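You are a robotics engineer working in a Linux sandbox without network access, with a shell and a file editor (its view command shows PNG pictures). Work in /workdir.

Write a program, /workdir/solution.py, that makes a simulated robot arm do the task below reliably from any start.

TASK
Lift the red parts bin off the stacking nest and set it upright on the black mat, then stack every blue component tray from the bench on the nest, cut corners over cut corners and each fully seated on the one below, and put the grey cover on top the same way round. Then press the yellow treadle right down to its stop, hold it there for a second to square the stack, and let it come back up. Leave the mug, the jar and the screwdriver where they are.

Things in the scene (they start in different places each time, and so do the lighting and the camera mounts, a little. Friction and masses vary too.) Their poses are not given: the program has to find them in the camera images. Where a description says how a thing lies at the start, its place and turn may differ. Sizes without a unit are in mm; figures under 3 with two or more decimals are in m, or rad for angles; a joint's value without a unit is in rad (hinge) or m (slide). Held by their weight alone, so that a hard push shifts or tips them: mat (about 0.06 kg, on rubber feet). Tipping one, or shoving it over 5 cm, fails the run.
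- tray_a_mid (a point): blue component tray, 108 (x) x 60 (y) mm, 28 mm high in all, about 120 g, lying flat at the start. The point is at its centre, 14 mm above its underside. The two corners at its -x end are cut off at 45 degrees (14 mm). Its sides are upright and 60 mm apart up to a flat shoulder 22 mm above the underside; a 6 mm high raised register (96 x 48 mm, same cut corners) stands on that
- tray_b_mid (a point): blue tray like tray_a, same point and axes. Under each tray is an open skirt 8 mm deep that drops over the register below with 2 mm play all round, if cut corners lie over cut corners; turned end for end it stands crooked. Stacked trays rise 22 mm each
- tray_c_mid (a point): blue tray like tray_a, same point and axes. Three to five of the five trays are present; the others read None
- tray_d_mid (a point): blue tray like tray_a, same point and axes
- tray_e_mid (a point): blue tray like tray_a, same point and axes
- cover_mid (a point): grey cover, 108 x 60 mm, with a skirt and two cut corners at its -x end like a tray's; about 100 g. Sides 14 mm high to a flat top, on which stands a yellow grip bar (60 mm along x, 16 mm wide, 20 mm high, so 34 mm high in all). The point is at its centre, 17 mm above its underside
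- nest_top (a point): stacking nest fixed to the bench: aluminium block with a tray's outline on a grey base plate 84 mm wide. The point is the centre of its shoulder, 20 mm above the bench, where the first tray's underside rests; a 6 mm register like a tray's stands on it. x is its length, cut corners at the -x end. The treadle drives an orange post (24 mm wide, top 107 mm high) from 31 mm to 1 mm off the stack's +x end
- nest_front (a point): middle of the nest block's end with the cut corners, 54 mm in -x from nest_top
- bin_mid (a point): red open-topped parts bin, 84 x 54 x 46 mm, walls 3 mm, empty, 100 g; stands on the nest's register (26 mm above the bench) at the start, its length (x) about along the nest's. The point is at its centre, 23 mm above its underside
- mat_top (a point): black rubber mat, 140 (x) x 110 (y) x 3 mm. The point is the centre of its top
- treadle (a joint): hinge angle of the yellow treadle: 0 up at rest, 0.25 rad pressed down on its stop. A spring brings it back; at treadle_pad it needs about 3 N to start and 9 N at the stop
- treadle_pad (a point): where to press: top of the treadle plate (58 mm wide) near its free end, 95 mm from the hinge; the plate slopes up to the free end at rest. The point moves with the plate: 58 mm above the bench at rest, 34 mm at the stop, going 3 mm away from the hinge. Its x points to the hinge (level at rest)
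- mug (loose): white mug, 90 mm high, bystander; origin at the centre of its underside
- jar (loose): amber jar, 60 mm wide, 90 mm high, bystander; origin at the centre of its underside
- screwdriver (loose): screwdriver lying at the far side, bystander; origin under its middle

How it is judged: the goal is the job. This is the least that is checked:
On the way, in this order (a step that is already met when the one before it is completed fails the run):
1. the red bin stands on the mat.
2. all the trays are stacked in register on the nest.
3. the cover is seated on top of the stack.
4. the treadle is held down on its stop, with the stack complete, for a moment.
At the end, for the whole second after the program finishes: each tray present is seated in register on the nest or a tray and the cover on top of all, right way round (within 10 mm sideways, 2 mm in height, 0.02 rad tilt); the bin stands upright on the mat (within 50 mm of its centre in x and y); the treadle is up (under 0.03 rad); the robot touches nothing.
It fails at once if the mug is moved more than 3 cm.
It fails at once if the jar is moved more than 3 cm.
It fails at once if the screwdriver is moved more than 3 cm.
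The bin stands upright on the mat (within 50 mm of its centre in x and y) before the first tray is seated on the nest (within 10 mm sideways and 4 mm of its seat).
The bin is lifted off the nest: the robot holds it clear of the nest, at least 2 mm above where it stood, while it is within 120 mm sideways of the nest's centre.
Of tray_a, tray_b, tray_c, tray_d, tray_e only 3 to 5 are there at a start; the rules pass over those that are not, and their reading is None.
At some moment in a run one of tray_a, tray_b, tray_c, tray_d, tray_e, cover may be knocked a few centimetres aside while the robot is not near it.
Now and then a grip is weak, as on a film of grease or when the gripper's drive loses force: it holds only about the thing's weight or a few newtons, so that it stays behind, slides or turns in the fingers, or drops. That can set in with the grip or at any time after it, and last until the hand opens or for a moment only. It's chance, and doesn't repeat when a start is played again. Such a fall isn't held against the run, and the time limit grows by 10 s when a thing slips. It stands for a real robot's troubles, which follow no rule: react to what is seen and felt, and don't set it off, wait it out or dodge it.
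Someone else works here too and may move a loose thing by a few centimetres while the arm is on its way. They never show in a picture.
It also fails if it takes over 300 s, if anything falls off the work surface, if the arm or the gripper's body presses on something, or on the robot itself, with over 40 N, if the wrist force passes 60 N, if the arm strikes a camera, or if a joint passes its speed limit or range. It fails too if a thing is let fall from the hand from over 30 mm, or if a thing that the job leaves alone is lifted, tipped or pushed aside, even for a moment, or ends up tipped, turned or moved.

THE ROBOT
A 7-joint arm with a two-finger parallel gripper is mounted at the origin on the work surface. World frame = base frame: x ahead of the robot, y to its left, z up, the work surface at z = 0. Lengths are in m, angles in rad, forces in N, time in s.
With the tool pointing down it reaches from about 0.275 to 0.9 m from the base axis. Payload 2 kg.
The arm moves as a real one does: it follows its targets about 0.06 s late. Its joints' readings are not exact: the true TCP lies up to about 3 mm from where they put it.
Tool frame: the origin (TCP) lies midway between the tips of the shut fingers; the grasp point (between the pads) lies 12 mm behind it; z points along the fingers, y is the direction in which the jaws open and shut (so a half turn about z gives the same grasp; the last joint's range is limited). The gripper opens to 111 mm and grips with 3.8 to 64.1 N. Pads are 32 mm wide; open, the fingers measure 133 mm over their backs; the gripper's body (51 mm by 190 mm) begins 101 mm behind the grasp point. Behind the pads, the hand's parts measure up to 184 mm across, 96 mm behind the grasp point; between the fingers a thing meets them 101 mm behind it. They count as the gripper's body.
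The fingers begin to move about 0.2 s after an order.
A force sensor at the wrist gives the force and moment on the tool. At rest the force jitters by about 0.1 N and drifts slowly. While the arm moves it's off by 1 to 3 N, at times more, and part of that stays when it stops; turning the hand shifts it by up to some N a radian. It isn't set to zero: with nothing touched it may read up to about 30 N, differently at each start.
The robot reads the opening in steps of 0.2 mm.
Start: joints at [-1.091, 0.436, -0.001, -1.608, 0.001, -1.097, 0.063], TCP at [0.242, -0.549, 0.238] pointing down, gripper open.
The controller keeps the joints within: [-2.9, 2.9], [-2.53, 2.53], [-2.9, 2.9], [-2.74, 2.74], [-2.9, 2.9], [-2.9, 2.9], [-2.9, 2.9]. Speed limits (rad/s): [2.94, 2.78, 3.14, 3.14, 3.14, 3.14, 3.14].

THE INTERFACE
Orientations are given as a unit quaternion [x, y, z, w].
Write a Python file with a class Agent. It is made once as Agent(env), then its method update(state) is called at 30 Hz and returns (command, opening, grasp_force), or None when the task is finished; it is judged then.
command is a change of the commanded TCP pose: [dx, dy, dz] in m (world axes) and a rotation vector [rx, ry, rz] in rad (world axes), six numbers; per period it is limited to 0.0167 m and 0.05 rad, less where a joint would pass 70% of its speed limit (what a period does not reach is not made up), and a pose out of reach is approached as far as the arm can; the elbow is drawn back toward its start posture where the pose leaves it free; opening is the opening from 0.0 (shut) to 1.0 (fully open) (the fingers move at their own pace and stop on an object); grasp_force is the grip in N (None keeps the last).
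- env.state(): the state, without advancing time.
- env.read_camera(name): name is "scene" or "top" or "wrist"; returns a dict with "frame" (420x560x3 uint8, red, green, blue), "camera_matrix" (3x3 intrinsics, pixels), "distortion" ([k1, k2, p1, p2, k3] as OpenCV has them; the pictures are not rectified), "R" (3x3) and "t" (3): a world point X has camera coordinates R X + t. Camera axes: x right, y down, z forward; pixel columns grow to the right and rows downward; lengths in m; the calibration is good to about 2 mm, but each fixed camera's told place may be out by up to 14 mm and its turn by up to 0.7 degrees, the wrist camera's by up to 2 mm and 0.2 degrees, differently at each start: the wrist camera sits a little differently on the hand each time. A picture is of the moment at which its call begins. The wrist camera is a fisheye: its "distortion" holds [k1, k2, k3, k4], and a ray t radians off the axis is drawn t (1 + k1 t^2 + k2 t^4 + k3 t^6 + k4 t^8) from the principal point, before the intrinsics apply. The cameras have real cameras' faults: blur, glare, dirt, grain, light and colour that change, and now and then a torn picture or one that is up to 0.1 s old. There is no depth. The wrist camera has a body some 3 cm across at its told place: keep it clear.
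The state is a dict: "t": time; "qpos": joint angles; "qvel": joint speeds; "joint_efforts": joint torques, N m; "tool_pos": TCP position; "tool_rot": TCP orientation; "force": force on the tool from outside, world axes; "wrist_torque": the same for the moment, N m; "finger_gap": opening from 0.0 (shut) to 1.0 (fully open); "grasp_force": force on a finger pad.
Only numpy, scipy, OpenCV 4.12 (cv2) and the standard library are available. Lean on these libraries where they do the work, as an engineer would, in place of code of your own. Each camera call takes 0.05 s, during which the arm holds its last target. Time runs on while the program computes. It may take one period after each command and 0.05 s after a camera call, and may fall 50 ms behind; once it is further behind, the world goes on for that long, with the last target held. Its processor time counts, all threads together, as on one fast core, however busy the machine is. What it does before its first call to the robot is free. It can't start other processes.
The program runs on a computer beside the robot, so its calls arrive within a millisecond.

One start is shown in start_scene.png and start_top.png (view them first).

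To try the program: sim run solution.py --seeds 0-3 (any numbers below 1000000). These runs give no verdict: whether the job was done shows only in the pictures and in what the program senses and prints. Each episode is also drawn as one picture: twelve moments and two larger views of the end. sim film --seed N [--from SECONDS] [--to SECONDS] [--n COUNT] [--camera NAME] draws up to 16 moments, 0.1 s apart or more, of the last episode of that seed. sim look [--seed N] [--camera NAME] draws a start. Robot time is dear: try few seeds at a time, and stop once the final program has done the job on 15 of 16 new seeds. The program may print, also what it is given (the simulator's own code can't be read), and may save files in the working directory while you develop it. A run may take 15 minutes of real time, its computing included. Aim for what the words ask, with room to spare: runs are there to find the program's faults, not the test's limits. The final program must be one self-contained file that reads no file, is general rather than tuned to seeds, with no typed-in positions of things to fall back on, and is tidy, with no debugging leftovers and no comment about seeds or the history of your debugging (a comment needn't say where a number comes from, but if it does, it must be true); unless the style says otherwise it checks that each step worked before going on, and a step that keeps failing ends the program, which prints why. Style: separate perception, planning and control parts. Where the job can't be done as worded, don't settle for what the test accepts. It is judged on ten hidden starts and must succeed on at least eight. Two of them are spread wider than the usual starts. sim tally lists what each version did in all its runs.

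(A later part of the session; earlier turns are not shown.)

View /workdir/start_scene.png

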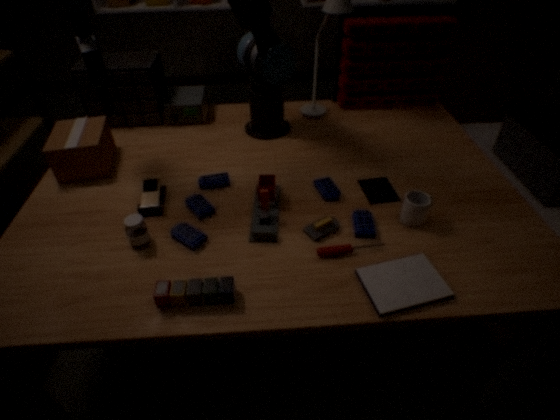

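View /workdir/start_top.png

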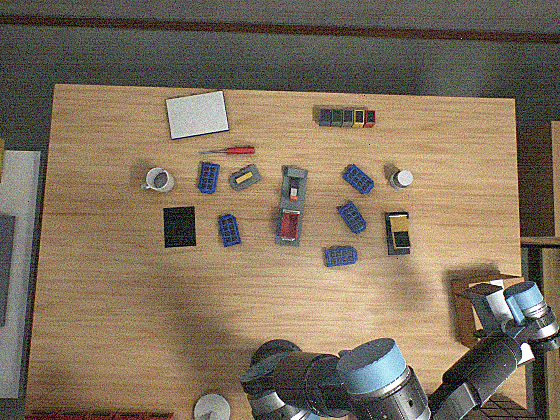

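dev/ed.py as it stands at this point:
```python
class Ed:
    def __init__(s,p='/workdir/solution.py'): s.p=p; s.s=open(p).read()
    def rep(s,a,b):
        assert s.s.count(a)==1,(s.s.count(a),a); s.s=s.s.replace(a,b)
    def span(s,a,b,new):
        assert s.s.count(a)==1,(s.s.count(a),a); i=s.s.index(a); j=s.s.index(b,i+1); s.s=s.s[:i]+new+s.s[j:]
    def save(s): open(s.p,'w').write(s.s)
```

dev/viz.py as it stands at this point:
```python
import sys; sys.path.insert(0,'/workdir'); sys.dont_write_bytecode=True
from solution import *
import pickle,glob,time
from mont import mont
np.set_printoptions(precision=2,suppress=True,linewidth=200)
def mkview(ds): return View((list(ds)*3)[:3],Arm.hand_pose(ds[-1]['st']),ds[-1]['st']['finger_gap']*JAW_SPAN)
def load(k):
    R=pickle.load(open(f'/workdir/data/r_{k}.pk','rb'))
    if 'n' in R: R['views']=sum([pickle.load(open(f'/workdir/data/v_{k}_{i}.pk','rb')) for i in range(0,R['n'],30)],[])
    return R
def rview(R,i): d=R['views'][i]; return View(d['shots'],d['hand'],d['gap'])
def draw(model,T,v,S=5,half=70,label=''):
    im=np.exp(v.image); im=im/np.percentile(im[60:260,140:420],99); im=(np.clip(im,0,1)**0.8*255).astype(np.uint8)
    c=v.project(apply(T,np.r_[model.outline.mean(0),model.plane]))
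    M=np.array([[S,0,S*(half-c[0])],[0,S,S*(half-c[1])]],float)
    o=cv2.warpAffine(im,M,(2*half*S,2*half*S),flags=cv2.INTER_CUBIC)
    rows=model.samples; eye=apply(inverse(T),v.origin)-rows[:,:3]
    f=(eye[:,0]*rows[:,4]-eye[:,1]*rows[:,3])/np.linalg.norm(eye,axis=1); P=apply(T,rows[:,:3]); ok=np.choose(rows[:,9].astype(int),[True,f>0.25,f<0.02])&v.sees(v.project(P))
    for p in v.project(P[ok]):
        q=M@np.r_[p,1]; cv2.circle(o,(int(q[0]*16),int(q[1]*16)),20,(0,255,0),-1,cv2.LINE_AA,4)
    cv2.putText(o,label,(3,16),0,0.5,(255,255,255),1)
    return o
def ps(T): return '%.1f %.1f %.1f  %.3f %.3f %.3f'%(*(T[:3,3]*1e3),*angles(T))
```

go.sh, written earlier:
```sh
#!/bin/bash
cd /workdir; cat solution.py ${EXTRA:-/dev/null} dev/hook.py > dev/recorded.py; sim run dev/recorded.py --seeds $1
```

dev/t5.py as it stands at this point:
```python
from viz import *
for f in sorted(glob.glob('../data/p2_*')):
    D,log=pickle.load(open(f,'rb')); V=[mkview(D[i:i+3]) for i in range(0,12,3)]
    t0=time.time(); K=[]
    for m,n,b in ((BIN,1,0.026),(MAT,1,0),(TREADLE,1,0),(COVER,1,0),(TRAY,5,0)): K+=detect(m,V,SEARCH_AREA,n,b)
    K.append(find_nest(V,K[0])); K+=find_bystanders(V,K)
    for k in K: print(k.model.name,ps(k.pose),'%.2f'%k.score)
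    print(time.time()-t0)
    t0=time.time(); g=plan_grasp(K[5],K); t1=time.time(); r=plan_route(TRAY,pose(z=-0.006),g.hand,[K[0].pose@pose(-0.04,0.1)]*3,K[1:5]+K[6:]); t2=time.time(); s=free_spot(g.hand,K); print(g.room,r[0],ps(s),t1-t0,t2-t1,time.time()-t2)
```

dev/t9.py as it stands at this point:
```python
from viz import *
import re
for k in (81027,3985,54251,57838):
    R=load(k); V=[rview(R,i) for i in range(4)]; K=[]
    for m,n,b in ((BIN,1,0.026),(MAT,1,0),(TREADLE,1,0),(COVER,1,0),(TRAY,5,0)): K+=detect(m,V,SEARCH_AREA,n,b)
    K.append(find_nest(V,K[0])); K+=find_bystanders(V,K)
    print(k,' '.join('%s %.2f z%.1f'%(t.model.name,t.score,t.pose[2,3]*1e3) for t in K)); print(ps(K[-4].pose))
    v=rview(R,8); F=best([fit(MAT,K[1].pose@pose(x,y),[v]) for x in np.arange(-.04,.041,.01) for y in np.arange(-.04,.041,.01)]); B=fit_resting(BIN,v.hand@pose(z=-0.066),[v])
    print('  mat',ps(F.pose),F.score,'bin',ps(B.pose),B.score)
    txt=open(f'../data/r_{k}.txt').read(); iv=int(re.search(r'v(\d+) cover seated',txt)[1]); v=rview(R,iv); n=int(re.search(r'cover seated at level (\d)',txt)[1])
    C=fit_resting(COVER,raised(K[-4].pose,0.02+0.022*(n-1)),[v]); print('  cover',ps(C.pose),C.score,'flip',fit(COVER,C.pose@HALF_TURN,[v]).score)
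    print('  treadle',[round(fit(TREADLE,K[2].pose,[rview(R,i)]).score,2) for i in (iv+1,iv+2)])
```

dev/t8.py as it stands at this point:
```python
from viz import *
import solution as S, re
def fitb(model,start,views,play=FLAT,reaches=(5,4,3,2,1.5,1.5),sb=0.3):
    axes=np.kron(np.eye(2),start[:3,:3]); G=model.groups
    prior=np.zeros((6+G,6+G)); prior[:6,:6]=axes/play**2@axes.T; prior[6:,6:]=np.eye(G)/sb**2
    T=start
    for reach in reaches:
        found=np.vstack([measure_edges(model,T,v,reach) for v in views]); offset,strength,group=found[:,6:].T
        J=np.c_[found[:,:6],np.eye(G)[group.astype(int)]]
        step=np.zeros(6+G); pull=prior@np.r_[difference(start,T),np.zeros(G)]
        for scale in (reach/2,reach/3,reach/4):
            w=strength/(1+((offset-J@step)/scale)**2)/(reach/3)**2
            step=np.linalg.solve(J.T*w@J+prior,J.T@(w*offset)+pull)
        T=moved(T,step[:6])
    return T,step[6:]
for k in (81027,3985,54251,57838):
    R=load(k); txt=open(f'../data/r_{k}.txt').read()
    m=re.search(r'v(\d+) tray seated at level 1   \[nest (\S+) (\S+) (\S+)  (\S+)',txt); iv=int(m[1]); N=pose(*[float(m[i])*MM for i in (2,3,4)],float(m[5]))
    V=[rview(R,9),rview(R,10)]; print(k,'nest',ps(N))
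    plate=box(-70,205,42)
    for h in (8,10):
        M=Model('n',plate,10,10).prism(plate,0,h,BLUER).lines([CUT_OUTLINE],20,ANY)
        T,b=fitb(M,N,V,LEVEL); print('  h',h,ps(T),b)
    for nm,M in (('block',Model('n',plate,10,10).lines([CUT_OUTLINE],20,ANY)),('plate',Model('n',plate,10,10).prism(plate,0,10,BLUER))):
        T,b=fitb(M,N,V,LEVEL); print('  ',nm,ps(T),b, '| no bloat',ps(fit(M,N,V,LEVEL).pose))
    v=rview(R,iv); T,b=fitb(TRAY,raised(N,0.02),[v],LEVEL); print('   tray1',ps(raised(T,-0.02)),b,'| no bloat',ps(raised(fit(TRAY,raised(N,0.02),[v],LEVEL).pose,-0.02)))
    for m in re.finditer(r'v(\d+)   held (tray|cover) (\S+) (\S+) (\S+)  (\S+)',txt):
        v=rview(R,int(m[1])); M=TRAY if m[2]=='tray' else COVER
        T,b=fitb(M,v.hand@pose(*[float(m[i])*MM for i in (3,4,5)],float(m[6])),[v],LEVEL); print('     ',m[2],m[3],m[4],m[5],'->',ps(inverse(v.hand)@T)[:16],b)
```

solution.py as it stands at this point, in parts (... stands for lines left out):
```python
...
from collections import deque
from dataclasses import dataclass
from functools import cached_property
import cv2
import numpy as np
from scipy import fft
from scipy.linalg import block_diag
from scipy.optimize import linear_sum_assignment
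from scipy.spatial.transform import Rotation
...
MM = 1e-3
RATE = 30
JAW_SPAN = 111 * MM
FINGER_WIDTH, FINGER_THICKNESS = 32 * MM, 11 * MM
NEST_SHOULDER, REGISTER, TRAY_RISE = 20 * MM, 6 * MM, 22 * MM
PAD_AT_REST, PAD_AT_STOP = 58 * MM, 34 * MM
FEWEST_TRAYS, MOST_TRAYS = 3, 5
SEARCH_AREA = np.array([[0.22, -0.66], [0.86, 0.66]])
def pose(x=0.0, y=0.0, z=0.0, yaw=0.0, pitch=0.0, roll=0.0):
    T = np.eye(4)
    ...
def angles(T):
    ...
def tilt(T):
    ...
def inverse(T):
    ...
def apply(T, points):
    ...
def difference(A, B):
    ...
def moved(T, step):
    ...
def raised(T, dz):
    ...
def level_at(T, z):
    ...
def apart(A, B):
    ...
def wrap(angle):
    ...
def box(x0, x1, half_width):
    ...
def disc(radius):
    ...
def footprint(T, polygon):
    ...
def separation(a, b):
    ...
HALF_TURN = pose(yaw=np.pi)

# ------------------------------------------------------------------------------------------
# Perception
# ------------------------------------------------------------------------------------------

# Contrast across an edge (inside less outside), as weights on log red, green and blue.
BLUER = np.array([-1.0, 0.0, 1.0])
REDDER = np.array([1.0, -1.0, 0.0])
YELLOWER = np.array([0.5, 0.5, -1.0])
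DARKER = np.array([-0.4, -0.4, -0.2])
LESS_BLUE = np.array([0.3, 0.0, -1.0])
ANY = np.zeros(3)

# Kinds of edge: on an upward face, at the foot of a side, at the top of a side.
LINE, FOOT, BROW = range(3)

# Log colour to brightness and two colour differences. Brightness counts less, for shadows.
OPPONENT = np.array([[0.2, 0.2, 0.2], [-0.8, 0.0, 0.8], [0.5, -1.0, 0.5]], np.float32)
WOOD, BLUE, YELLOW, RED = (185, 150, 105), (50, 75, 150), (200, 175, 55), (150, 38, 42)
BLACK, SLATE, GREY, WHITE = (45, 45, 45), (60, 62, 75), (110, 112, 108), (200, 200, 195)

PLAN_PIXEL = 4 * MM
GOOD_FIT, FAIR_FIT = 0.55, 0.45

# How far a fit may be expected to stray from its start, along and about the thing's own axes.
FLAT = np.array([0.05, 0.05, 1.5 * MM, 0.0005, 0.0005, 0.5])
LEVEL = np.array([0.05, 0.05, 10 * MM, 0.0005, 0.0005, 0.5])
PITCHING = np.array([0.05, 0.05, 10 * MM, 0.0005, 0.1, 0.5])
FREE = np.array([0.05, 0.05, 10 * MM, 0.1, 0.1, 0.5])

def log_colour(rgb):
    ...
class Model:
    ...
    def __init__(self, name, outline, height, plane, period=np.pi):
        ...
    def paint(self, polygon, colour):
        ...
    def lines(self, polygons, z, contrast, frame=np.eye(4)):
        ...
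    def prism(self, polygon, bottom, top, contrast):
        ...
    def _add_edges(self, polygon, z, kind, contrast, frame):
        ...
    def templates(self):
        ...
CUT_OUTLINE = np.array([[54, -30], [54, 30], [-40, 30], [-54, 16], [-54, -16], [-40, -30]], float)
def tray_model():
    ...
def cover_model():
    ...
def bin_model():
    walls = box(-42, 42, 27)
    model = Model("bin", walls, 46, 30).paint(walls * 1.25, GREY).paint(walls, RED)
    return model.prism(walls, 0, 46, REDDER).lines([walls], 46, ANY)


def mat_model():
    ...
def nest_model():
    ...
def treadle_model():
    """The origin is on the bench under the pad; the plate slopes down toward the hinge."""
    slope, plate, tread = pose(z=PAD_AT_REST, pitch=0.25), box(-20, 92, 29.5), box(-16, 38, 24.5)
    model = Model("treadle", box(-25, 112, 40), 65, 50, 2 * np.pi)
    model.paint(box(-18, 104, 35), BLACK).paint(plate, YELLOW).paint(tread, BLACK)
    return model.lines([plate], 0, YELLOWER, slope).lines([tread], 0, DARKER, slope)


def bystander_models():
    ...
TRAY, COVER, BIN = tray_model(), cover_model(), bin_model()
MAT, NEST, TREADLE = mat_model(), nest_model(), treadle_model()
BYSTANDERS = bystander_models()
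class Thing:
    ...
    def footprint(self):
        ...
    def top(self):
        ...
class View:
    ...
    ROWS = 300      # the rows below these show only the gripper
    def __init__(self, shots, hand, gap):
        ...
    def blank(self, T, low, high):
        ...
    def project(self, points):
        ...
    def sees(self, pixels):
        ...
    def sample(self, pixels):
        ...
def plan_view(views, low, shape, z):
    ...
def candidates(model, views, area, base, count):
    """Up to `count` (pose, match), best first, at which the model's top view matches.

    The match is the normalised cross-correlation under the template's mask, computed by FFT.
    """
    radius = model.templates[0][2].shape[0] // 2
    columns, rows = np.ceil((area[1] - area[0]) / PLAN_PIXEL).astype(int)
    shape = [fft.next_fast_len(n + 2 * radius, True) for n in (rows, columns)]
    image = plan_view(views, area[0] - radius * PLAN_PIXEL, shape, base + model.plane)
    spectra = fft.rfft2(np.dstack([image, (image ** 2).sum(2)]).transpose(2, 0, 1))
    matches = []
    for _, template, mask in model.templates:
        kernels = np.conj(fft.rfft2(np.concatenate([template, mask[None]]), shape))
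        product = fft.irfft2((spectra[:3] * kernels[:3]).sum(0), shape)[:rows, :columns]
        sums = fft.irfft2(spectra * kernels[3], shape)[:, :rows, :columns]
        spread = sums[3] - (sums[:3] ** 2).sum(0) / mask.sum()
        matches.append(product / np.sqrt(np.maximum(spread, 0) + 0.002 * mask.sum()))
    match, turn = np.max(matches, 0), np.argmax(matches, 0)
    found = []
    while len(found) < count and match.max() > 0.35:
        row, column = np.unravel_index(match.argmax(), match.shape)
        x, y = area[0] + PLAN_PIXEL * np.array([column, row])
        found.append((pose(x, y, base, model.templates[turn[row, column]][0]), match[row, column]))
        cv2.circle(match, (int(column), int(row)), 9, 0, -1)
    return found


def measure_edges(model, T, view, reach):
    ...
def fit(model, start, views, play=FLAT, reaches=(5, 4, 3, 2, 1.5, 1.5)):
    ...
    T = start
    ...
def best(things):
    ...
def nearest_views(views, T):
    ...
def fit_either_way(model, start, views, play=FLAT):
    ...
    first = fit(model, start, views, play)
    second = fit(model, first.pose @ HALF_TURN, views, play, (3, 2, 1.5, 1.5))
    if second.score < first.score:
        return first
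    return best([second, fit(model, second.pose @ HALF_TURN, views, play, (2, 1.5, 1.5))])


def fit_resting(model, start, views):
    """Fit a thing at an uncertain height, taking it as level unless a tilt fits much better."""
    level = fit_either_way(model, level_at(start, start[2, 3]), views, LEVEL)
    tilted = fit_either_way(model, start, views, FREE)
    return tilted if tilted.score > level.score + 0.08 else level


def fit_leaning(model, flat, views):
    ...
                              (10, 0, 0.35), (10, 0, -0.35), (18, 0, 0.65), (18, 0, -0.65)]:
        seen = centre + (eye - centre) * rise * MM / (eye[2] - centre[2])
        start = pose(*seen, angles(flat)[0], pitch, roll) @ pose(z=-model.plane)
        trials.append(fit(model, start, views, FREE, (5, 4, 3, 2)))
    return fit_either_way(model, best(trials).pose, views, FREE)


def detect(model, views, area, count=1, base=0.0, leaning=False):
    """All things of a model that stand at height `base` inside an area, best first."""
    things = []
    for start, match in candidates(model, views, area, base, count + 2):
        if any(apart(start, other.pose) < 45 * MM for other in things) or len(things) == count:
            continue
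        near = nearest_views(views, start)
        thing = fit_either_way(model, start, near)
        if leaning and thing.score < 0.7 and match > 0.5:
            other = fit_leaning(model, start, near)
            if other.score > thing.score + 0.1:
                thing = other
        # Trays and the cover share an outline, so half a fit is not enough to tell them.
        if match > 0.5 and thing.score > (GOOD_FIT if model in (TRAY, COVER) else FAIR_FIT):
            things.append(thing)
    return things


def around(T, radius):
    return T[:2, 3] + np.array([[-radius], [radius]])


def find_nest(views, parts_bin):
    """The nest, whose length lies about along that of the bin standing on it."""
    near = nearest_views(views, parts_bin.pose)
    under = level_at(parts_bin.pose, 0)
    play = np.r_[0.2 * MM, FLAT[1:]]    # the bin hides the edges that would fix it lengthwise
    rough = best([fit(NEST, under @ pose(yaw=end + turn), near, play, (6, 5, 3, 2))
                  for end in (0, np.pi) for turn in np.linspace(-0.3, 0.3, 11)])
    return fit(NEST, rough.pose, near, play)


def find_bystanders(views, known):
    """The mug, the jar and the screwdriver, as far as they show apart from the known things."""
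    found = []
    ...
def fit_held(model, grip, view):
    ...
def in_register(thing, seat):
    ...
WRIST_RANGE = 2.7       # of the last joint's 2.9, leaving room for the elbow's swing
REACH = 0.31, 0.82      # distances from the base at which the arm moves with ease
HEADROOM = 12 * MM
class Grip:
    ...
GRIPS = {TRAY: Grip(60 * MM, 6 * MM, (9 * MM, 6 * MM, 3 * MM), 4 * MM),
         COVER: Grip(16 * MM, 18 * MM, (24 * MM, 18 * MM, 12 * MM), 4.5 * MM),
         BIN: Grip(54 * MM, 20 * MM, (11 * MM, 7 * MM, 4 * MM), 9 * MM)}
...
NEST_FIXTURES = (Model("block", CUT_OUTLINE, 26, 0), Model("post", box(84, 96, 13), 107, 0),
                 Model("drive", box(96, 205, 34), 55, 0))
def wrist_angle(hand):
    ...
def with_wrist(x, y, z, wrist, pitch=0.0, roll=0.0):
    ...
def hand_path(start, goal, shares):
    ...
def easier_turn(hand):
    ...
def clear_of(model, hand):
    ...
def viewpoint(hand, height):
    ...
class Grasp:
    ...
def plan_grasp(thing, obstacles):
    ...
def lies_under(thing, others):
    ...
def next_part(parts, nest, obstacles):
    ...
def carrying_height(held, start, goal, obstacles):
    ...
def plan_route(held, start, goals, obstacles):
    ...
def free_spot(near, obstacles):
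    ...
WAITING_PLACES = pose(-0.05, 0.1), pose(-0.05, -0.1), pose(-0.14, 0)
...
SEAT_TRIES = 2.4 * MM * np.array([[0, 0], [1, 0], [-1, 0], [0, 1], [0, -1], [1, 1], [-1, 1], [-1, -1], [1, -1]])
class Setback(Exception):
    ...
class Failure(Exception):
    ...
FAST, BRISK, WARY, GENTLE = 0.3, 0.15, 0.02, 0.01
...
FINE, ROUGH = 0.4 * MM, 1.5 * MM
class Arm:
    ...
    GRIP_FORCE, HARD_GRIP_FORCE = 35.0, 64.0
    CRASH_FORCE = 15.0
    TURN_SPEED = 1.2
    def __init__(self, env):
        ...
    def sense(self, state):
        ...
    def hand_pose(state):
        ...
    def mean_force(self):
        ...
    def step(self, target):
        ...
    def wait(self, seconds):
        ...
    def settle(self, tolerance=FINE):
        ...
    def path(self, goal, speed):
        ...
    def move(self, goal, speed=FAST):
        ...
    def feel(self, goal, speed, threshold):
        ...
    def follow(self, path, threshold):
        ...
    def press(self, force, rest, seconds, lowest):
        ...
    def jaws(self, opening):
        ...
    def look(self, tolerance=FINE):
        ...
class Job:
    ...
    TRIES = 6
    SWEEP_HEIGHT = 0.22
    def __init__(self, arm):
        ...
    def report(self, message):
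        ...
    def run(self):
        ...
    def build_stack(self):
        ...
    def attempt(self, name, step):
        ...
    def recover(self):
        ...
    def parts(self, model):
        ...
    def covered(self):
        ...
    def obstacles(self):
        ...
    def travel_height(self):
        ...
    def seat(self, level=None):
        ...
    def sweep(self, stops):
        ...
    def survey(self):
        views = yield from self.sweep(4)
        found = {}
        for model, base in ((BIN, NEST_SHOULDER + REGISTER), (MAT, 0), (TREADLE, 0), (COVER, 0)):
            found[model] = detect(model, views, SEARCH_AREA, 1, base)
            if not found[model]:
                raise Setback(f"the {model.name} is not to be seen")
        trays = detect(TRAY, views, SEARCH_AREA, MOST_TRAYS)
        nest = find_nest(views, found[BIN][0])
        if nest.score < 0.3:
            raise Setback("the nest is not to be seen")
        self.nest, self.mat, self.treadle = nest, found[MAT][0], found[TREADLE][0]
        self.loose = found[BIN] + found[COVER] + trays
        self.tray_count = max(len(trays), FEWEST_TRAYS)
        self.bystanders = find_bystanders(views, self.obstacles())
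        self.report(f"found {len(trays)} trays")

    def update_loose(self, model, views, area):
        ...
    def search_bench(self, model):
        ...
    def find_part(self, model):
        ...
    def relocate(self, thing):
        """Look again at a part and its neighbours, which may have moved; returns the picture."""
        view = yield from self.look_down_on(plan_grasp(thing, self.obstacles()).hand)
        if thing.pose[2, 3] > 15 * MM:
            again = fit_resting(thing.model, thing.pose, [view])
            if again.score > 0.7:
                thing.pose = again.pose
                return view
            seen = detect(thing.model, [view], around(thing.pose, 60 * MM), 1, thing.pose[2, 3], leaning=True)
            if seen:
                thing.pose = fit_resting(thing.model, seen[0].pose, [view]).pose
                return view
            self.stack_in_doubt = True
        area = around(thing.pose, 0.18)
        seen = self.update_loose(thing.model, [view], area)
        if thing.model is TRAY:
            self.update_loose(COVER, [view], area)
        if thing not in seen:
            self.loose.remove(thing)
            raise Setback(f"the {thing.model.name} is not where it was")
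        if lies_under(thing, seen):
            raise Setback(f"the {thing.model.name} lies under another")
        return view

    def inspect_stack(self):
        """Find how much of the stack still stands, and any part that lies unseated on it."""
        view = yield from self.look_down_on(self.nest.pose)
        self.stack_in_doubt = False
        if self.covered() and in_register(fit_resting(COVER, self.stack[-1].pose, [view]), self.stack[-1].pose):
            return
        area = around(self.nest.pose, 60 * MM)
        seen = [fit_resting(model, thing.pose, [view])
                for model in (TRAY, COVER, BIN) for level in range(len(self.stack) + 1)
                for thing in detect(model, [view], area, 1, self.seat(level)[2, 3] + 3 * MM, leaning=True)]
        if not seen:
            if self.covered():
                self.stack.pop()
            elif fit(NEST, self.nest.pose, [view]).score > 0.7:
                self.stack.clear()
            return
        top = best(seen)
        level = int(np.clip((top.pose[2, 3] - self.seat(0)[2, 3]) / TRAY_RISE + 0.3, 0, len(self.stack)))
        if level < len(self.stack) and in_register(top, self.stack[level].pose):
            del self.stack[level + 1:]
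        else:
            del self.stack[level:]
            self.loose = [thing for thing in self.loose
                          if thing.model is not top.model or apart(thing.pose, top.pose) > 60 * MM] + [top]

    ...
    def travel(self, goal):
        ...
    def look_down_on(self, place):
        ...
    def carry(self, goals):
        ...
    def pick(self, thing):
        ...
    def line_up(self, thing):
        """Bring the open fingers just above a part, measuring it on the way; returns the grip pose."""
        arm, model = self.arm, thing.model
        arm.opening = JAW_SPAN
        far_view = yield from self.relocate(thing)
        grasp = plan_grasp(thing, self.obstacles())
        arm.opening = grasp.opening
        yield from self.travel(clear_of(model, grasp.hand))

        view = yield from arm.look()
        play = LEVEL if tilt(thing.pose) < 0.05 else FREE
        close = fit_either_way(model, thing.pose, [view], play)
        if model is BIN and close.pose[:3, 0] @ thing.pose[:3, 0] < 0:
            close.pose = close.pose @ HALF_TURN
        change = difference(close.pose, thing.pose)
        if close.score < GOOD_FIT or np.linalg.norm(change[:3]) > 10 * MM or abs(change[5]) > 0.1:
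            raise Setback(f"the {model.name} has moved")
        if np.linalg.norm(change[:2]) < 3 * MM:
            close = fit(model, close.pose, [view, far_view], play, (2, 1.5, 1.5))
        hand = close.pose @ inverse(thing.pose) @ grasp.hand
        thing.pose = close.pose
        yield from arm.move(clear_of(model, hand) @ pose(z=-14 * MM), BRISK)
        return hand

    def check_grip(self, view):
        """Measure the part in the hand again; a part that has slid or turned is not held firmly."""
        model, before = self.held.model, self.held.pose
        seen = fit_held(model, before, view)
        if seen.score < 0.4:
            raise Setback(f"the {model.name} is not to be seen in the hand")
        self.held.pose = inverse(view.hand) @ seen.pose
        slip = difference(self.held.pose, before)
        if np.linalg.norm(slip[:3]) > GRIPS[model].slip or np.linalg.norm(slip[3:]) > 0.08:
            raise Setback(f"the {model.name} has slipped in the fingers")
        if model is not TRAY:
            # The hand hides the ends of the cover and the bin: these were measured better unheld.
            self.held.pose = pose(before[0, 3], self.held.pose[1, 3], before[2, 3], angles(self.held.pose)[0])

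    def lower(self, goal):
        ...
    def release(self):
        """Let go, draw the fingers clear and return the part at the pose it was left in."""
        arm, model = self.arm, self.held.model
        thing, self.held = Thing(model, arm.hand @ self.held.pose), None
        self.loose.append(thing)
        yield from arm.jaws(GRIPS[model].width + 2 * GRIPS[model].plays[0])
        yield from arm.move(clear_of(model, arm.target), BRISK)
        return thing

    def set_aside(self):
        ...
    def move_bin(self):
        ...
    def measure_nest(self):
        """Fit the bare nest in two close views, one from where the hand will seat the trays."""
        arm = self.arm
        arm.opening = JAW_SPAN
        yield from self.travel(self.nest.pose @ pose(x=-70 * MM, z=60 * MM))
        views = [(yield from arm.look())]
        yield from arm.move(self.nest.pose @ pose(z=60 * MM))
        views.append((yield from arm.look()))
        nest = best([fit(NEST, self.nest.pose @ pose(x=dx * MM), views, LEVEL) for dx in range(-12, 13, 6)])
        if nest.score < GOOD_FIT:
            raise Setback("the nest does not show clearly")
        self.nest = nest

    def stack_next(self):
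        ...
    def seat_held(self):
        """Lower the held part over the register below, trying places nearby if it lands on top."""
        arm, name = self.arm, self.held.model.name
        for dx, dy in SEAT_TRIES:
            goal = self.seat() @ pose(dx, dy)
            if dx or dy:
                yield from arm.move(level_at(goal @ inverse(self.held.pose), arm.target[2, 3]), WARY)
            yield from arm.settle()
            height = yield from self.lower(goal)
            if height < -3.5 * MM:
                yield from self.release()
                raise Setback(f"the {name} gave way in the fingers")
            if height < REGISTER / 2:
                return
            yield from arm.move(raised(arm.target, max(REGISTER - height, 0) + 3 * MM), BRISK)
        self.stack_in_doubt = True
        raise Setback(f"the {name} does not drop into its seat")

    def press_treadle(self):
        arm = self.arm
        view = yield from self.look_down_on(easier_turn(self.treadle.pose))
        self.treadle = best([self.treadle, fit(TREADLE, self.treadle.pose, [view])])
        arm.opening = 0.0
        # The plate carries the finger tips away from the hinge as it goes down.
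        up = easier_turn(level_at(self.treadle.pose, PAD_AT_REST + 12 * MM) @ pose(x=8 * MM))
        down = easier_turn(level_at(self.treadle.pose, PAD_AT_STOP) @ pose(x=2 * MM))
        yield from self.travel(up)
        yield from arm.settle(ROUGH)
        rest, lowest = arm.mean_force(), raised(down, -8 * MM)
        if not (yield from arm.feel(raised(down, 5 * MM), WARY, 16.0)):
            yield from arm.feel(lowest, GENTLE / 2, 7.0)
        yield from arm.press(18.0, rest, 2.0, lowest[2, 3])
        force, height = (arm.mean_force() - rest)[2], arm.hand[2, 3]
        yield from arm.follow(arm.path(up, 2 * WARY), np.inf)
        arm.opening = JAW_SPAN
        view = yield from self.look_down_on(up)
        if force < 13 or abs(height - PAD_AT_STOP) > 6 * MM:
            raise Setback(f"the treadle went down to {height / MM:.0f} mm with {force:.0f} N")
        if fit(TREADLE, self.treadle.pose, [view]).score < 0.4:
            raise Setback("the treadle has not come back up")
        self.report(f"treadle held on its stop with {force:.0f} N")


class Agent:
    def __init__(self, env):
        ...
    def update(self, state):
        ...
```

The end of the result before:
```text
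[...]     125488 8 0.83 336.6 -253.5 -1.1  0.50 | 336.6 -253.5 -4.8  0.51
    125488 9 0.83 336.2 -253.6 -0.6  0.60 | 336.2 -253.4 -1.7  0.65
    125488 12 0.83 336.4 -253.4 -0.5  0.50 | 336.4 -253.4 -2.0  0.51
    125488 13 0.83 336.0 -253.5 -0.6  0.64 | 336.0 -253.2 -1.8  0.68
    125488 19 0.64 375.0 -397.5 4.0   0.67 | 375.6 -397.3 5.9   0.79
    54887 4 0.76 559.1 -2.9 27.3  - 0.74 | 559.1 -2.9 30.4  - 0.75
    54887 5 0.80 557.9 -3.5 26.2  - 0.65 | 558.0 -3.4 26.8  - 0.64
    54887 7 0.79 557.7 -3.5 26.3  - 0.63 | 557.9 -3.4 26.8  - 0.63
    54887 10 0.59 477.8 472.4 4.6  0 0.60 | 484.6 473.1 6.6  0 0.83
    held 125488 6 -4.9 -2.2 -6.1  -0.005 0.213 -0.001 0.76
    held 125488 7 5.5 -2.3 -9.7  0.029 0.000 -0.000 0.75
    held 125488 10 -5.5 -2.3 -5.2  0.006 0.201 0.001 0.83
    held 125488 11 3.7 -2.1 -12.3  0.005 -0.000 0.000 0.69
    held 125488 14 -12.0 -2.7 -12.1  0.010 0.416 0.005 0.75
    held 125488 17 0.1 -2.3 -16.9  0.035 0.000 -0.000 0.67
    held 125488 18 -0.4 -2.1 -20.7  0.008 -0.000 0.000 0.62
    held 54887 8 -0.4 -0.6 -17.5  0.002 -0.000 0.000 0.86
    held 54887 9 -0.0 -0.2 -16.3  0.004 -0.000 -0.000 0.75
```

```bash
cd /workdir/dev; python3 - <<'E'
from ed import Ed
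e=Ed()
e.rep("model.prism(walls, 0, 46, REDDER).lines([walls], 46, ANY)","model.prism(walls, 0, 46, REDDER)")
e.rep("paint(plate, YELLOW).paint(tread, BLACK)\n    return model.lines([plate], 0, YELLOWER, slope)","paint(plate, PALE_YELLOW).paint(tread, BLACK)\n    return model.lines([plate], 0, ANY, slope)")
e.rep("(110, 112, 108), (200, 200, 195)\n","(110, 112, 108), (200, 200, 195)\nPALE_YELLOW = (225, 195, 110)      # glossy paint that may be mirroring a lamp\n")
e.rep("while len(found) < count and match.max() > 0.35:","while len(found) < count and match.max() > 0.42:")
e.span("def detect(model","def around",'''def detect(model, views, area, count=1, base=0.0, leaning=False):
    """Up to `count` things of a model that stand at height `base` inside an area, best first."""
    things = []
    for start, match in candidates(model, views, area, base, count + 7):
        sure = [thing for thing in things if thing.score > SURE_FIT]
        if len(sure) == count or any(apart(start, thing.pose) < 45 * MM for thing in sure):
            continue
        near = nearest_views(views, start)
        thing = fit_either_way(model, start, near)
        if leaning and thing.score < SURE_FIT and match > 0.55:
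            other = fit_leaning(model, start, near)
            if other.score > thing.score + 0.1:
                thing = other
        if thing.score > GOOD_FIT:
            things = [other for other in things
                      if apart(other.pose, thing.pose) > 45 * MM or other.score > thing.score] + [thing]
    things.sort(key=lambda thing: -thing.score)
    return [thing for i, thing in enumerate(things)
            if all(apart(thing.pose, other.pose) > 45 * MM for other in things[:i])][:count]


def detect_one(model, views, base):
    """The one thing of a model on the bench, or None. Glare that hides it in a view spares others."""
    for some in (views, views[::2], views[1::2]):
        for thing in detect(model, some, SEARCH_AREA, 1, base):
            return thing
    return None


''')
e.rep('''            things = [other for other in things
                      if apart(other.pose, thing.pose) > 45 * MM or other.score > thing.score] + [thing]
''','''            things.append(thing)
''')
e.rep("GOOD_FIT, FAIR_FIT = 0.55, 0.45\n","SURE_FIT, GOOD_FIT, FAIR_FIT = 0.7, 0.55, 0.4\n")
e.rep('''            found[model] = detect(model, views, SEARCH_AREA, 1, base)
            if not found[model]:''','''            found[model] = detect_one(model, views, base)
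            if found[model] is None:''')
e.rep("find_nest(views, found[BIN][0])","find_nest(views, found[BIN])")
e.rep("nest, found[MAT][0], found[TREADLE][0]","nest, found[MAT], found[TREADLE]")
e.rep("found[BIN] + found[COVER] + trays","[found[BIN], found[COVER]] + trays")
e.rep('''def fit_resting(model, start, views):''','''def level_play(model):
    """The bin's outline alone is too poor a gauge of its height to overrule what is expected."""
    return FLAT if model is BIN else LEVEL


def fit_resting(model, start, views):''')
e.rep("views, LEVEL)\n    tilted","views, level_play(model))\n    tilted")
e.rep("return tilted if tilted.score > level.score + 0.08 else level","return tilted if tilted.score > level.score + 0.08 and tilt(tilted.pose) > 0.05 else level")
e.rep("play = LEVEL if tilt(thing.pose) < 0.05 else FREE","play = level_play(model) if tilt(thing.pose) < 0.05 else FREE")
e.rep("if again.score > 0.7:","if again.score > SURE_FIT:")
e.rep("[view]).score > 0.7:","[view]).score > SURE_FIT:")
e.rep("if seen.score < 0.4:","if seen.score < FAIR_FIT:")
e.rep("[view]).score < 0.4:","[view]).score < FAIR_FIT:")
e.save()
E
cat > t12.py <<'E'
from viz import *
sets=[]
for f in sorted(glob.glob('../data/p2_*')):
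    D,log=pickle.load(open(f,'rb')); sets.append([mkview(D[i:i+3]) for i in range(0,12,3)])
RR={k:load(k) for k in ('a',66869,45093,125488,54887)}
for k,R in RR.items():
    for j in ((0,4,8) if k in (66869,45093) else (0,)): sets.append([rview(R,i) for i in range(j,j+4)])
for V in sets:
    t0=time.time()
    K=[detect_one(m,V,b) for m,b in ((BIN,.026),(MAT,0),(TREADLE,0),(COVER,0))]+detect(TRAY,V,SEARCH_AREA,5)
    K.append(find_nest(V,K[0])); K+=find_bystanders(V,K)
    print(' '.join('%s %.2f'%(t.model.name[:4],t.score) for t in K),'%.1fs'%(time.time()-t0))
    print('      alt',[[round(t.score,2) for t in detect(TREADLE,s,SEARCH_AREA)] for s in (V[::2],V[1::2])])
o=[]
for k,i,T in ((125488,19,pose(.3757,-.3972,.003,.036)),(54887,10,pose(.484,.473,.003,.08))):
    v=rview(RR[k],i); F=fit_resting(BIN,T,[v]); print(ps(F.pose),F.score); o.append(draw(BIN,F.pose,v))
for k,a,b in ((125488,4,5),(54887,4,5),(54887,6,7),(125488,8,9)):
    va,vb=rview(RR[k],a),rview(RR[k],b); d=detect(BIN,[va],around(vb.hand,.1),1,0.026 if a<8 else 0,True)[0]; r=fit_resting(BIN,d.pose,[va]); c=fit_either_way(BIN,r.pose,[vb],FLAT)
    print(ps(d.pose),d.score,'|',ps(r.pose),r.score,'|',ps(c.pose),c.score)
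mont(o,2)
E
python3 t12.py
```

View /tmp/a.png

```text
bin 0.91 mat 0.94 trea 0.71 cove 0.95 tray 0.98 tray 0.97 tray 0.96 tray 0.94 tray 0.91 nest 0.62 mug 1.32 jar 1.51 scre 1.78 6.5s
      alt [[0.67], [0.63]]
bin 0.82 mat 0.89 trea 0.85 cove 0.96 tray 0.97 tray 0.96 tray 0.92 tray 0.90 tray 0.87 nest 0.52 mug 1.49 jar 1.56 scre 1.69 3.8s
      alt [[0.69], [0.69]]
bin 0.93 mat 0.92 trea 0.81 cove 0.96 tray 0.97 tray 0.96 tray 0.93 tray 0.91 nest 0.59 mug 1.40 jar 1.65 scre 1.66 5.7s
      alt [[0.67], [0.77]]
bin 0.82 mat 0.90 trea 0.80 cove 0.56 tray 0.96 tray 0.94 tray 0.92 tray 0.89 tray 0.86 nest 0.53 mug 1.31 jar 1.54 scre 1.82 5.3s
      alt [[0.61], [0.61]]
bin 0.88 mat 0.81 trea 0.76 cove 0.75 tray 0.94 tray 0.93 tray 0.90 nest 0.54 mug 1.52 jar 1.56 scre 1.64 4.6s
      alt [[0.63], [0.66]]
bin 0.91 mat 0.95 trea 0.77 cove 0.85 tray 0.95 tray 0.94 tray 0.89 tray 0.87 tray 0.87 nest 0.51 mug 1.49 jar 1.46 scre 1.47 2.2s
      alt [[0.67], [0.63]]
bin 0.88 mat 0.95 trea 0.71 cove 0.88 tray 0.95 tray 0.90 tray 0.86 tray 0.84 tray 0.80 nest 0.51 mug 1.61 jar 1.48 scre 1.40 2.7s
      alt [[0.64], [0.63]]
bin 0.96 mat 0.95 trea 0.74 cove 0.83 tray 0.95 tray 0.94 tray 0.90 tray 0.88 tray 0.87 nest 0.57 mug 1.45 jar 1.42 scre 1.60 5.1s
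      alt [[0.68], [0.62]]
bin 0.78 mat 0.90 trea 0.81 cove 0.77 tray 0.91 tray 0.88 tray 0.87 nest 0.50 mug 1.40 jar 1.53 scre 1.75 5.4s
      alt [[0.58], [0.72]]
bin 0.78 mat 0.76 trea 0.82 cove 0.74 tray 0.93 tray 0.88 tray 0.83 nest 0.49 mug 1.32 jar 1.51 scre 1.66 5.3s
      alt [[0.73], []]
bin 0.81 mat 0.90 trea 0.81 cove 0.85 tray 0.93 tray 0.89 tray 0.89 nest 0.41 mug 1.33 jar 1.38 scre 1.68 5.0s
      alt [[0.6], [0.72]]
bin 0.72 mat 0.87 trea 0.78 cove 0.89 tray 0.93 tray 0.88 tray 0.84 tray 0.84 nest 0.56 mug 1.56 jar 1.55 scre 1.61 5.3s
      alt [[0.58], [0.72]]
bin 0.87 mat 0.95 trea 0.61 cove 0.79 tray 0.96 tray 0.96 tray 0.83 nest 0.55 mug 1.56 jar 1.64 scre 1.76 5.7s
      alt [[0.64], []]
379.5 -397.0 6.9  0.036 -0.000 0.000 0.7582777035806179
487.8 477.1 10.3  0.088 -0.005 0.085 0.965754344694775
511.5 25.5 24.3  -3.051 0.000 -0.000 0.9433181173875784 | 511.5 25.5 23.7  -3.051 0.000 -0.000 0.9388480324138841 | 512.3 25.2 24.6  -3.047 0.000 -0.000 0.9548659599644087
559.1 -2.7 27.0  -0.007 0.000 0.000 0.9453319788942763 | 559.1 -2.7 27.5  -0.007 0.000 0.000 0.9529092246210662 | 559.0 -3.3 26.3  -0.005 0.000 0.000 0.9068913663691359
559.4 -2.9 27.5  -0.007 -0.000 -0.000 0.9580516553263584 | 559.4 -2.8 28.1  -0.007 -0.000 -0.000 0.9731464926234733 | 559.4 -3.3 26.7  -0.006 -0.000 0.000 0.9200719180207805
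336.3 -253.5 -4.3  1.190 -0.000 0.000 0.8833969619168769 | 336.4 -253.4 -7.1  1.191 -0.000 0.000 0.9231855092933021 | 336.3 -252.3 -4.9  1.192 0.000 -0.000 0.8562490139720981
```

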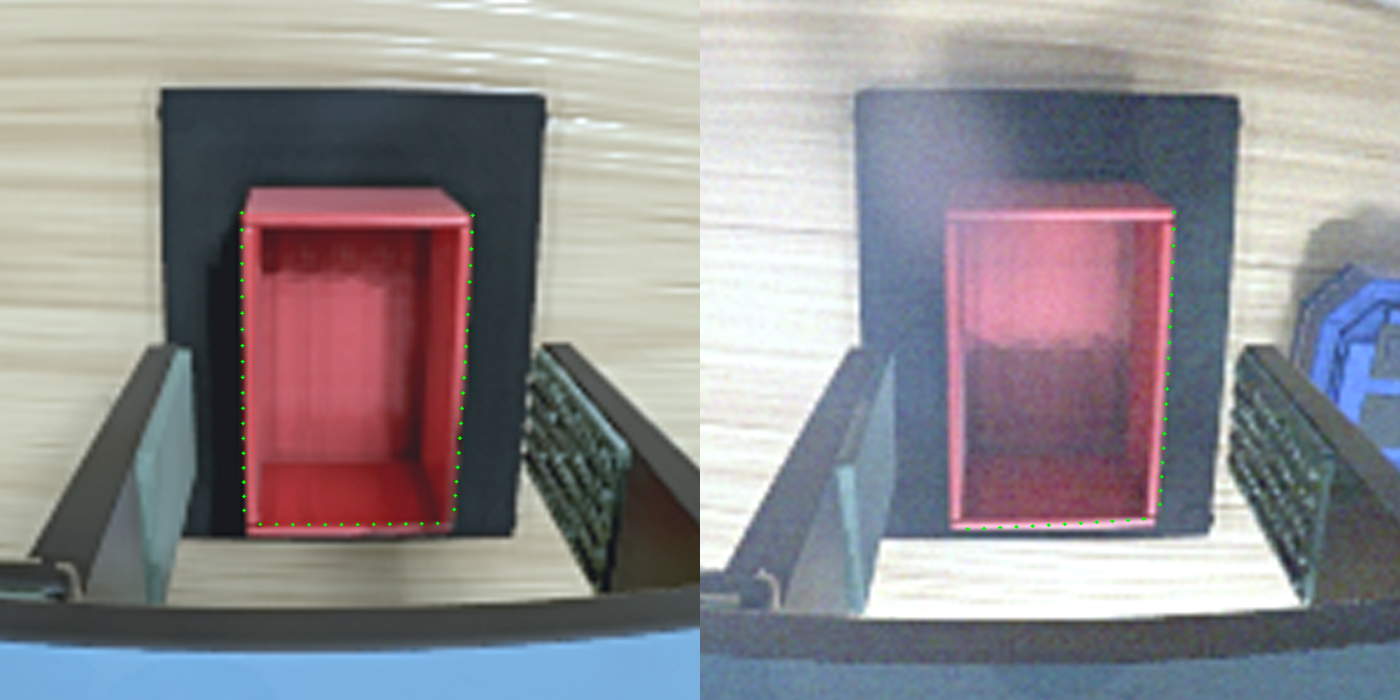

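```bash
cd /workdir/dev; python3 - <<'E'
from ed import Ed
e=Ed()
e.rep("REDDER = np.array([1.0, -1.0, 0.0])","REDDER = np.array([1.2, -0.75, 0.0])")
e.rep('''            height = yield from self.lower(goal)
            if height < -3.5 * MM:
                yield from self.release()
                raise Setback(f"the {name} gave way in the fingers")
''','''            height = yield from self.lower(goal)
            if height < -3.5 * MM:
                yield from self.release()
                raise Setback(f"the {model.name} gave way in the fingers")
            if height > REGISTER / 2 and model is TRAY:
                # It may be seated after all, having slid down in the fingers on the way.
                view = yield from arm.look(ROUGH)
                seen = fit_held(model, self.held.pose, view)
                if seen.score > SURE_FIT:
                    self.held.pose = inverse(view.hand) @ seen.pose
                    if in_register(seen, goal) and seen.pose[2, 3] - goal[2, 3] < 2 * MM:
                        return
''')
e.rep("arm, name = self.arm, self.held.model.name","arm, model = self.arm, self.held.model")
e.rep('raise Setback(f"the {name} does not drop','raise Setback(f"the {model.name} does not drop')
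e.rep('''                yield from arm.move(level_at(goal @ inverse(self.held.pose), arm.target[2, 3]), WARY)
''','''                hand = goal @ inverse(self.held.pose)
                yield from arm.move(raised(hand, arm.target[2, 3] - hand[2, 3]), WARY)
''')
e.rep("raised(arm.target, max(REGISTER - height, 0) + 3 * MM)","raised(arm.target, REGISTER + 2 * MM)")
e.save()
E
python3 t12.py | grep -v alt | cut -c1-170
```

```text
bin 0.93 mat 0.94 trea 0.71 cove 0.95 tray 0.98 tray 0.97 tray 0.96 tray 0.94 tray 0.91 nest 0.62 mug 1.32 jar 1.51 scre 1.74 5.7s
bin 0.93 mat 0.89 trea 0.85 cove 0.96 tray 0.97 tray 0.96 tray 0.92 tray 0.90 tray 0.87 nest 0.52 mug 1.49 jar 1.56 scre 1.70 4.3s
bin 0.92 mat 0.92 trea 0.81 cove 0.96 tray 0.97 tray 0.96 tray 0.93 tray 0.91 nest 0.58 mug 1.40 jar 1.65 scre 1.64 4.8s
bin 0.89 mat 0.90 trea 0.80 cove 0.56 tray 0.96 tray 0.94 tray 0.92 tray 0.89 tray 0.86 nest 0.52 mug 1.31 jar 1.54 scre 1.80 5.3s
bin 0.90 mat 0.81 trea 0.76 cove 0.75 tray 0.94 tray 0.93 tray 0.90 nest 0.54 mug 1.52 jar 1.56 scre 1.68 5.3s
bin 0.91 mat 0.95 trea 0.77 cove 0.85 tray 0.95 tray 0.94 tray 0.89 tray 0.87 tray 0.87 nest 0.51 mug 1.49 jar 1.46 scre 1.46 5.3s
bin 0.91 mat 0.95 trea 0.71 cove 0.88 tray 0.95 tray 0.90 tray 0.86 tray 0.84 tray 0.80 nest 0.52 mug 1.61 jar 1.48 scre 1.38 5.0s
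bin 0.91 mat 0.95 trea 0.74 cove 0.83 tray 0.95 tray 0.94 tray 0.90 tray 0.88 tray 0.87 nest 0.58 mug 1.45 jar 1.42 scre 1.58 4.7s
bin 0.84 mat 0.90 trea 0.81 cove 0.77 tray 0.91 tray 0.88 tray 0.87 nest 0.49 mug 1.40 jar 1.53 scre 1.74 5.1s
bin 0.81 mat 0.76 trea 0.82 cove 0.74 tray 0.93 tray 0.88 tray 0.83 nest 0.47 mug 1.32 jar 1.51 scre 1.64 4.6s
bin 0.87 mat 0.90 trea 0.81 cove 0.85 tray 0.93 tray 0.89 tray 0.89 nest 0.42 mug 1.33 jar 1.38 scre 1.63 5.1s
bin 0.91 mat 0.87 trea 0.78 cove 0.89 tray 0.93 tray 0.88 tray 0.84 tray 0.84 nest 0.56 mug 1.56 jar 1.55 scre 1.62 5.3s
bin 0.86 mat 0.95 trea 0.61 cove 0.79 tray 0.96 tray 0.96 tray 0.83 nest 0.55 mug 1.56 jar 1.64 scre 1.77 5.3s
376.6 -397.2 6.2  0.037 -0.000 0.000 0.845410625485806
484.4 473.1 5.4  0.082 0.000 -0.000 0.8877102952516048
511.9 25.3 25.5  0.090 -0.000 0.000 0.9554168032705361 | 511.9 25.3 25.1  0.090 -0.000 0.000 0.947183256333859 | 512.8 25.2 25.3  0.093 -0.000 0.000 0.9336987799464498
559.2 -2.7 28.5  -0.006 0.000 0.000 0.9639166865099665 | 559.2 -2.7 29.3  3.135 -0.000 -0.000 0.969102992631102 | 560.1 -3.1 28.0  3.140 -0.000 0.000 0.8866916516013188
559.3 -2.9 28.4  -0.006 0.000 -0.000 0.9718367868496591 | 559.3 -2.9 29.3  -0.006 0.000 0.000 0.98517011712777 | 560.4 -3.1 28.0  -0.002 -0.000 -0.000 0.8920311770144375
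336.7 -253.8 -3.1  1.191 -0.000 0.000 0.9464870013858331 | 336.7 -253.8 -4.4  -1.950 0.000 -0.000 0.9548478941307637 | 336.4 -252.8 -3.6  -1.953 -0.000 0.000 0.8713254606
```

```bash
cd /workdir/dev; python3 - <<'E'
from viz import *
import re
for k in (125488,54887):
    R=load(k); txt=open(f'../data/r_{k}.txt').read()
    for m in re.finditer(r'v(\d+)   fit_resting (tray|cover) (\S+) (\S+) (\S+)  (\S+).*\n.*register (.*)',txt):
        v=rview(R,int(m[1])); M=TRAY if m[2]=='tray' else COVER
        F=fit(M,pose(*[float(m[i])*MM for i in (3,4,5)],float(m[6])),[v],FREE); print(m[2],m[3],m[4],m[5],'->',ps(F.pose),'%.2f'%F.score,'|',m[7])
E
grep -h "lower" ../data/r_54887.txt ../data/r_125488.txt | awk '{printf $NF" "}'
```

```text
tray 515.9 25.3 20.6 -> 517.1 25.8 22.3  0.100 -0.028 0.010 0.97 | -0.2 -0.2 0.3  0.000 -0.000 0.000 s0.93 -> True
tray 515.8 24.8 21.4 -> 516.4 25.4 21.5  0.101 -0.028 0.024 0.96 | -0.1 -0.6 0.8  0.002 0.000 0.000 s0.95 -> True
tray 515.9 25.3 42.8 -> 517.5 25.7 44.8  0.102 -0.035 0.002 0.97 | -0.2 -0.2 0.3  0.000 -0.000 0.000 s0.92 -> True
tray 516.2 25.3 65.2 -> 517.4 25.8 66.9  0.104 -0.027 0.012 0.94 | 0.2 -0.2 0.7  0.003 -0.000 0.000 s0.92 -> True
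tray 516.3 25.2 87.0 -> 517.3 25.6 88.5  0.105 -0.023 0.009 0.93 | 0.2 -0.3 0.2  0.001 -0.000 0.000 s0.92 -> True
cover 517.0 26.0 109.5 -> 517.3 25.9 110.3  0.097 -0.014 -0.005 0.74 | 0.9 0.4 0.7  -0.006 -0.000 -0.000 s0.72 -> True
cover 516.7 26.0 109.2 -> 517.0 26.0 110.0  0.097 -0.015 -0.003 0.72 | -0.3 0.1 -0.3  0.000 -0.000 0.000 s0.69 -> True
tray 555.8 -1.6 22.6 -> 556.3 -1.5 23.3  0.017 -0.011 0.001 0.94 | 0.1 -0.1 -0.8  -0.000 -0.000 -0.000 s0.93 -> True
tray 555.6 -1.8 44.5 -> 556.6 -1.7 45.9  0.018 -0.021 0.001 0.95 | -0.1 -0.3 -0.5  0.000 -0.000 -0.000 s0.92 -> True
tray 555.9 -1.7 66.4 -> 556.5 -1.5 67.4  0.016 -0.013 0.004 0.95 | 0.2 -0.1 -0.4  -0.001 -0.000 0.000 s0.95 -> True
cover 556.4 -1.6 90.1 -> 556.8 -1.6 91.6  0.017 -0.020 -0.003 0.82 | 0.7 -0.0 1.4  0.001 -0.000 -0.000 s0.77 -> True
cover 556.9 -2.5 91.4 -> 556.9 -2.5 91.3  0.017 -0.022 -0.032 0.82 | 0.5 -0.9 1.2  0.001 -0.022 -0.032 s0.82 -> True
2.12 -0.34 -5.12 -0.14 0.12 0.32 0.44 0.05 -0.34 1.00 5.07 6.54 7.70 7.85 5.18 7.87 7.89 5.23 6.70 5.79 1.08 1.02 0.84 0.11
```

```bash
cd /workdir; python3 -B -c "import solution" && grep -n "may be seated after all" solution.py; cat > dev/inject.py <<'E'


# ---- development only: let go at chosen moments to exercise drop recovery ----
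_A0 = Agent
class Agent(_A0):
    def __init__(self, env):
        self.arm = Arm(env); self.job = Job(self.arm); self.steps = self.job.run()
        odd = abs(env.state()['force'][0]) > 5.5
        # (model, stack size, distance from the nest below/above which to let go)
        self.plan = ([(TRAY, 0, 0.16), (TRAY, 1, 0.03), (COVER, None, 0.16)] if odd else
                     [(BIN, 0, -0.08), (TRAY, 1, 0.105), (TRAY, 2, 0.004), (COVER, None, 0.06)])
        self.left = 0
    def update(self, state):
        r = super().update(state); j = self.job
        if r is not None and self.plan and j.held and self.arm.held_gap and not self.left:
            m, n, d = self.plan[0]; dist = apart(self.arm.hand, j.nest.pose)
            if j.held.model is m and n in (None, len(j.stack)) and (dist < d if d > 0 else dist > -d):
                self.plan.pop(0); self.left = 7; self.gap = self.arm.gap
                j.report('INJECT drop of %s at %.0f mm, z %.0f' % (m.name, dist * 1e3, self.arm.hand[2, 3] * 1e3))
        if self.left and r is not None:
            self.left -= 1; r = (r[0], (self.gap + 0.005) / JAW_SPAN, r[2])
        return r
E
mkdir -p data/old; mv data/r_*.txt data/old/; rm -f data/v_66869* data/v_45093*; time EXTRA=dev/inject.py dev/go.sh 14,22
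```

```text
1252:                # It may be seated after all, having slid down in the fingers on the way.
seed 14: ran (193.76 s, 1.81 s of it while the program computed)
  peaks (forces smoothed over 0.04 s; joint_speed as a share of its limit): {'wrist_N': 21.28, 'joint_speed': 0.3}; upsets: ['tray_e knocked at 52.5 s']
  printed:
       7.0 s  found 5 trays
      26.6 s  the bin stands on the mat
      43.1 s  INJECT drop of tray at 159 mm, z 50
      43.6 s  could not stack the next part: it slipped out of the fingers
      63.5 s  tray seated at level 1
      74.7 s  INJECT drop of tray at 25 mm, z 63
      77.8 s  tray seated at level 2
      96.1 s  tray seated at level 3
     105.8 s  could not stack the next part: the tray has slipped in the fingers
     106.5 s  could not stack the next part: it slipped out of the fingers
     124.5 s  tray seated at level 4
     143.3 s  tray seated at level 5
     150.4 s  INJECT drop of cover at 156 mm, z 19
     151.2 s  could not stack the next part: the cover has slipped in the fingers
     176.7 s  cover seated at level 6
     189.9 s  treadle held on its stop with 18 N
     192.2 s  done
    record 66869
seed 22: ran (161.47 s, 2.3 s of it while the program computed)
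  peaks (forces smoothed over 0.04 s; joint_speed as a share of its limit): {'wrist_N': 21.95, 'joint_speed': 0.33}
  printed:
       7.0 s  found 3 trays
      18.0 s  INJECT drop of bin at 84 mm, z 61
      24.4 s  could not move the bin to the mat: the bin does not stand upright
      42.2 s  the bin stands on the mat
      63.1 s  tray seated at level 1
      77.0 s  INJECT drop of tray at 103 mm, z 66
      77.5 s  could not stack the next part: it slipped out of the fingers
     112.0 s  tray seated at level 2
     118.7 s  could not stack the next part: something is in the fingers' way
     127.1 s  could not stack the next part: something is in the fingers' way
     135.3 s  could not stack the next part: something is in the fingers' way
     143.5 s  could not stack the next part: something is in the fingers' way
     151.8 s  could not stack the next part: something is in the fingers' way
     160.0 s  could not stack the next part: something is in the fingers' way
     160.0 s  giving up: could not stack the next part in 6 tries
    record 45093
seed 14 drawn, picture: /workdir/pics/film_18_14.png
seed 22 drawn, picture: /workdir/pics/film_18_22.png
2 run

real	9m41.491s
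user	0m0.077s
sys	0m0.023s
```

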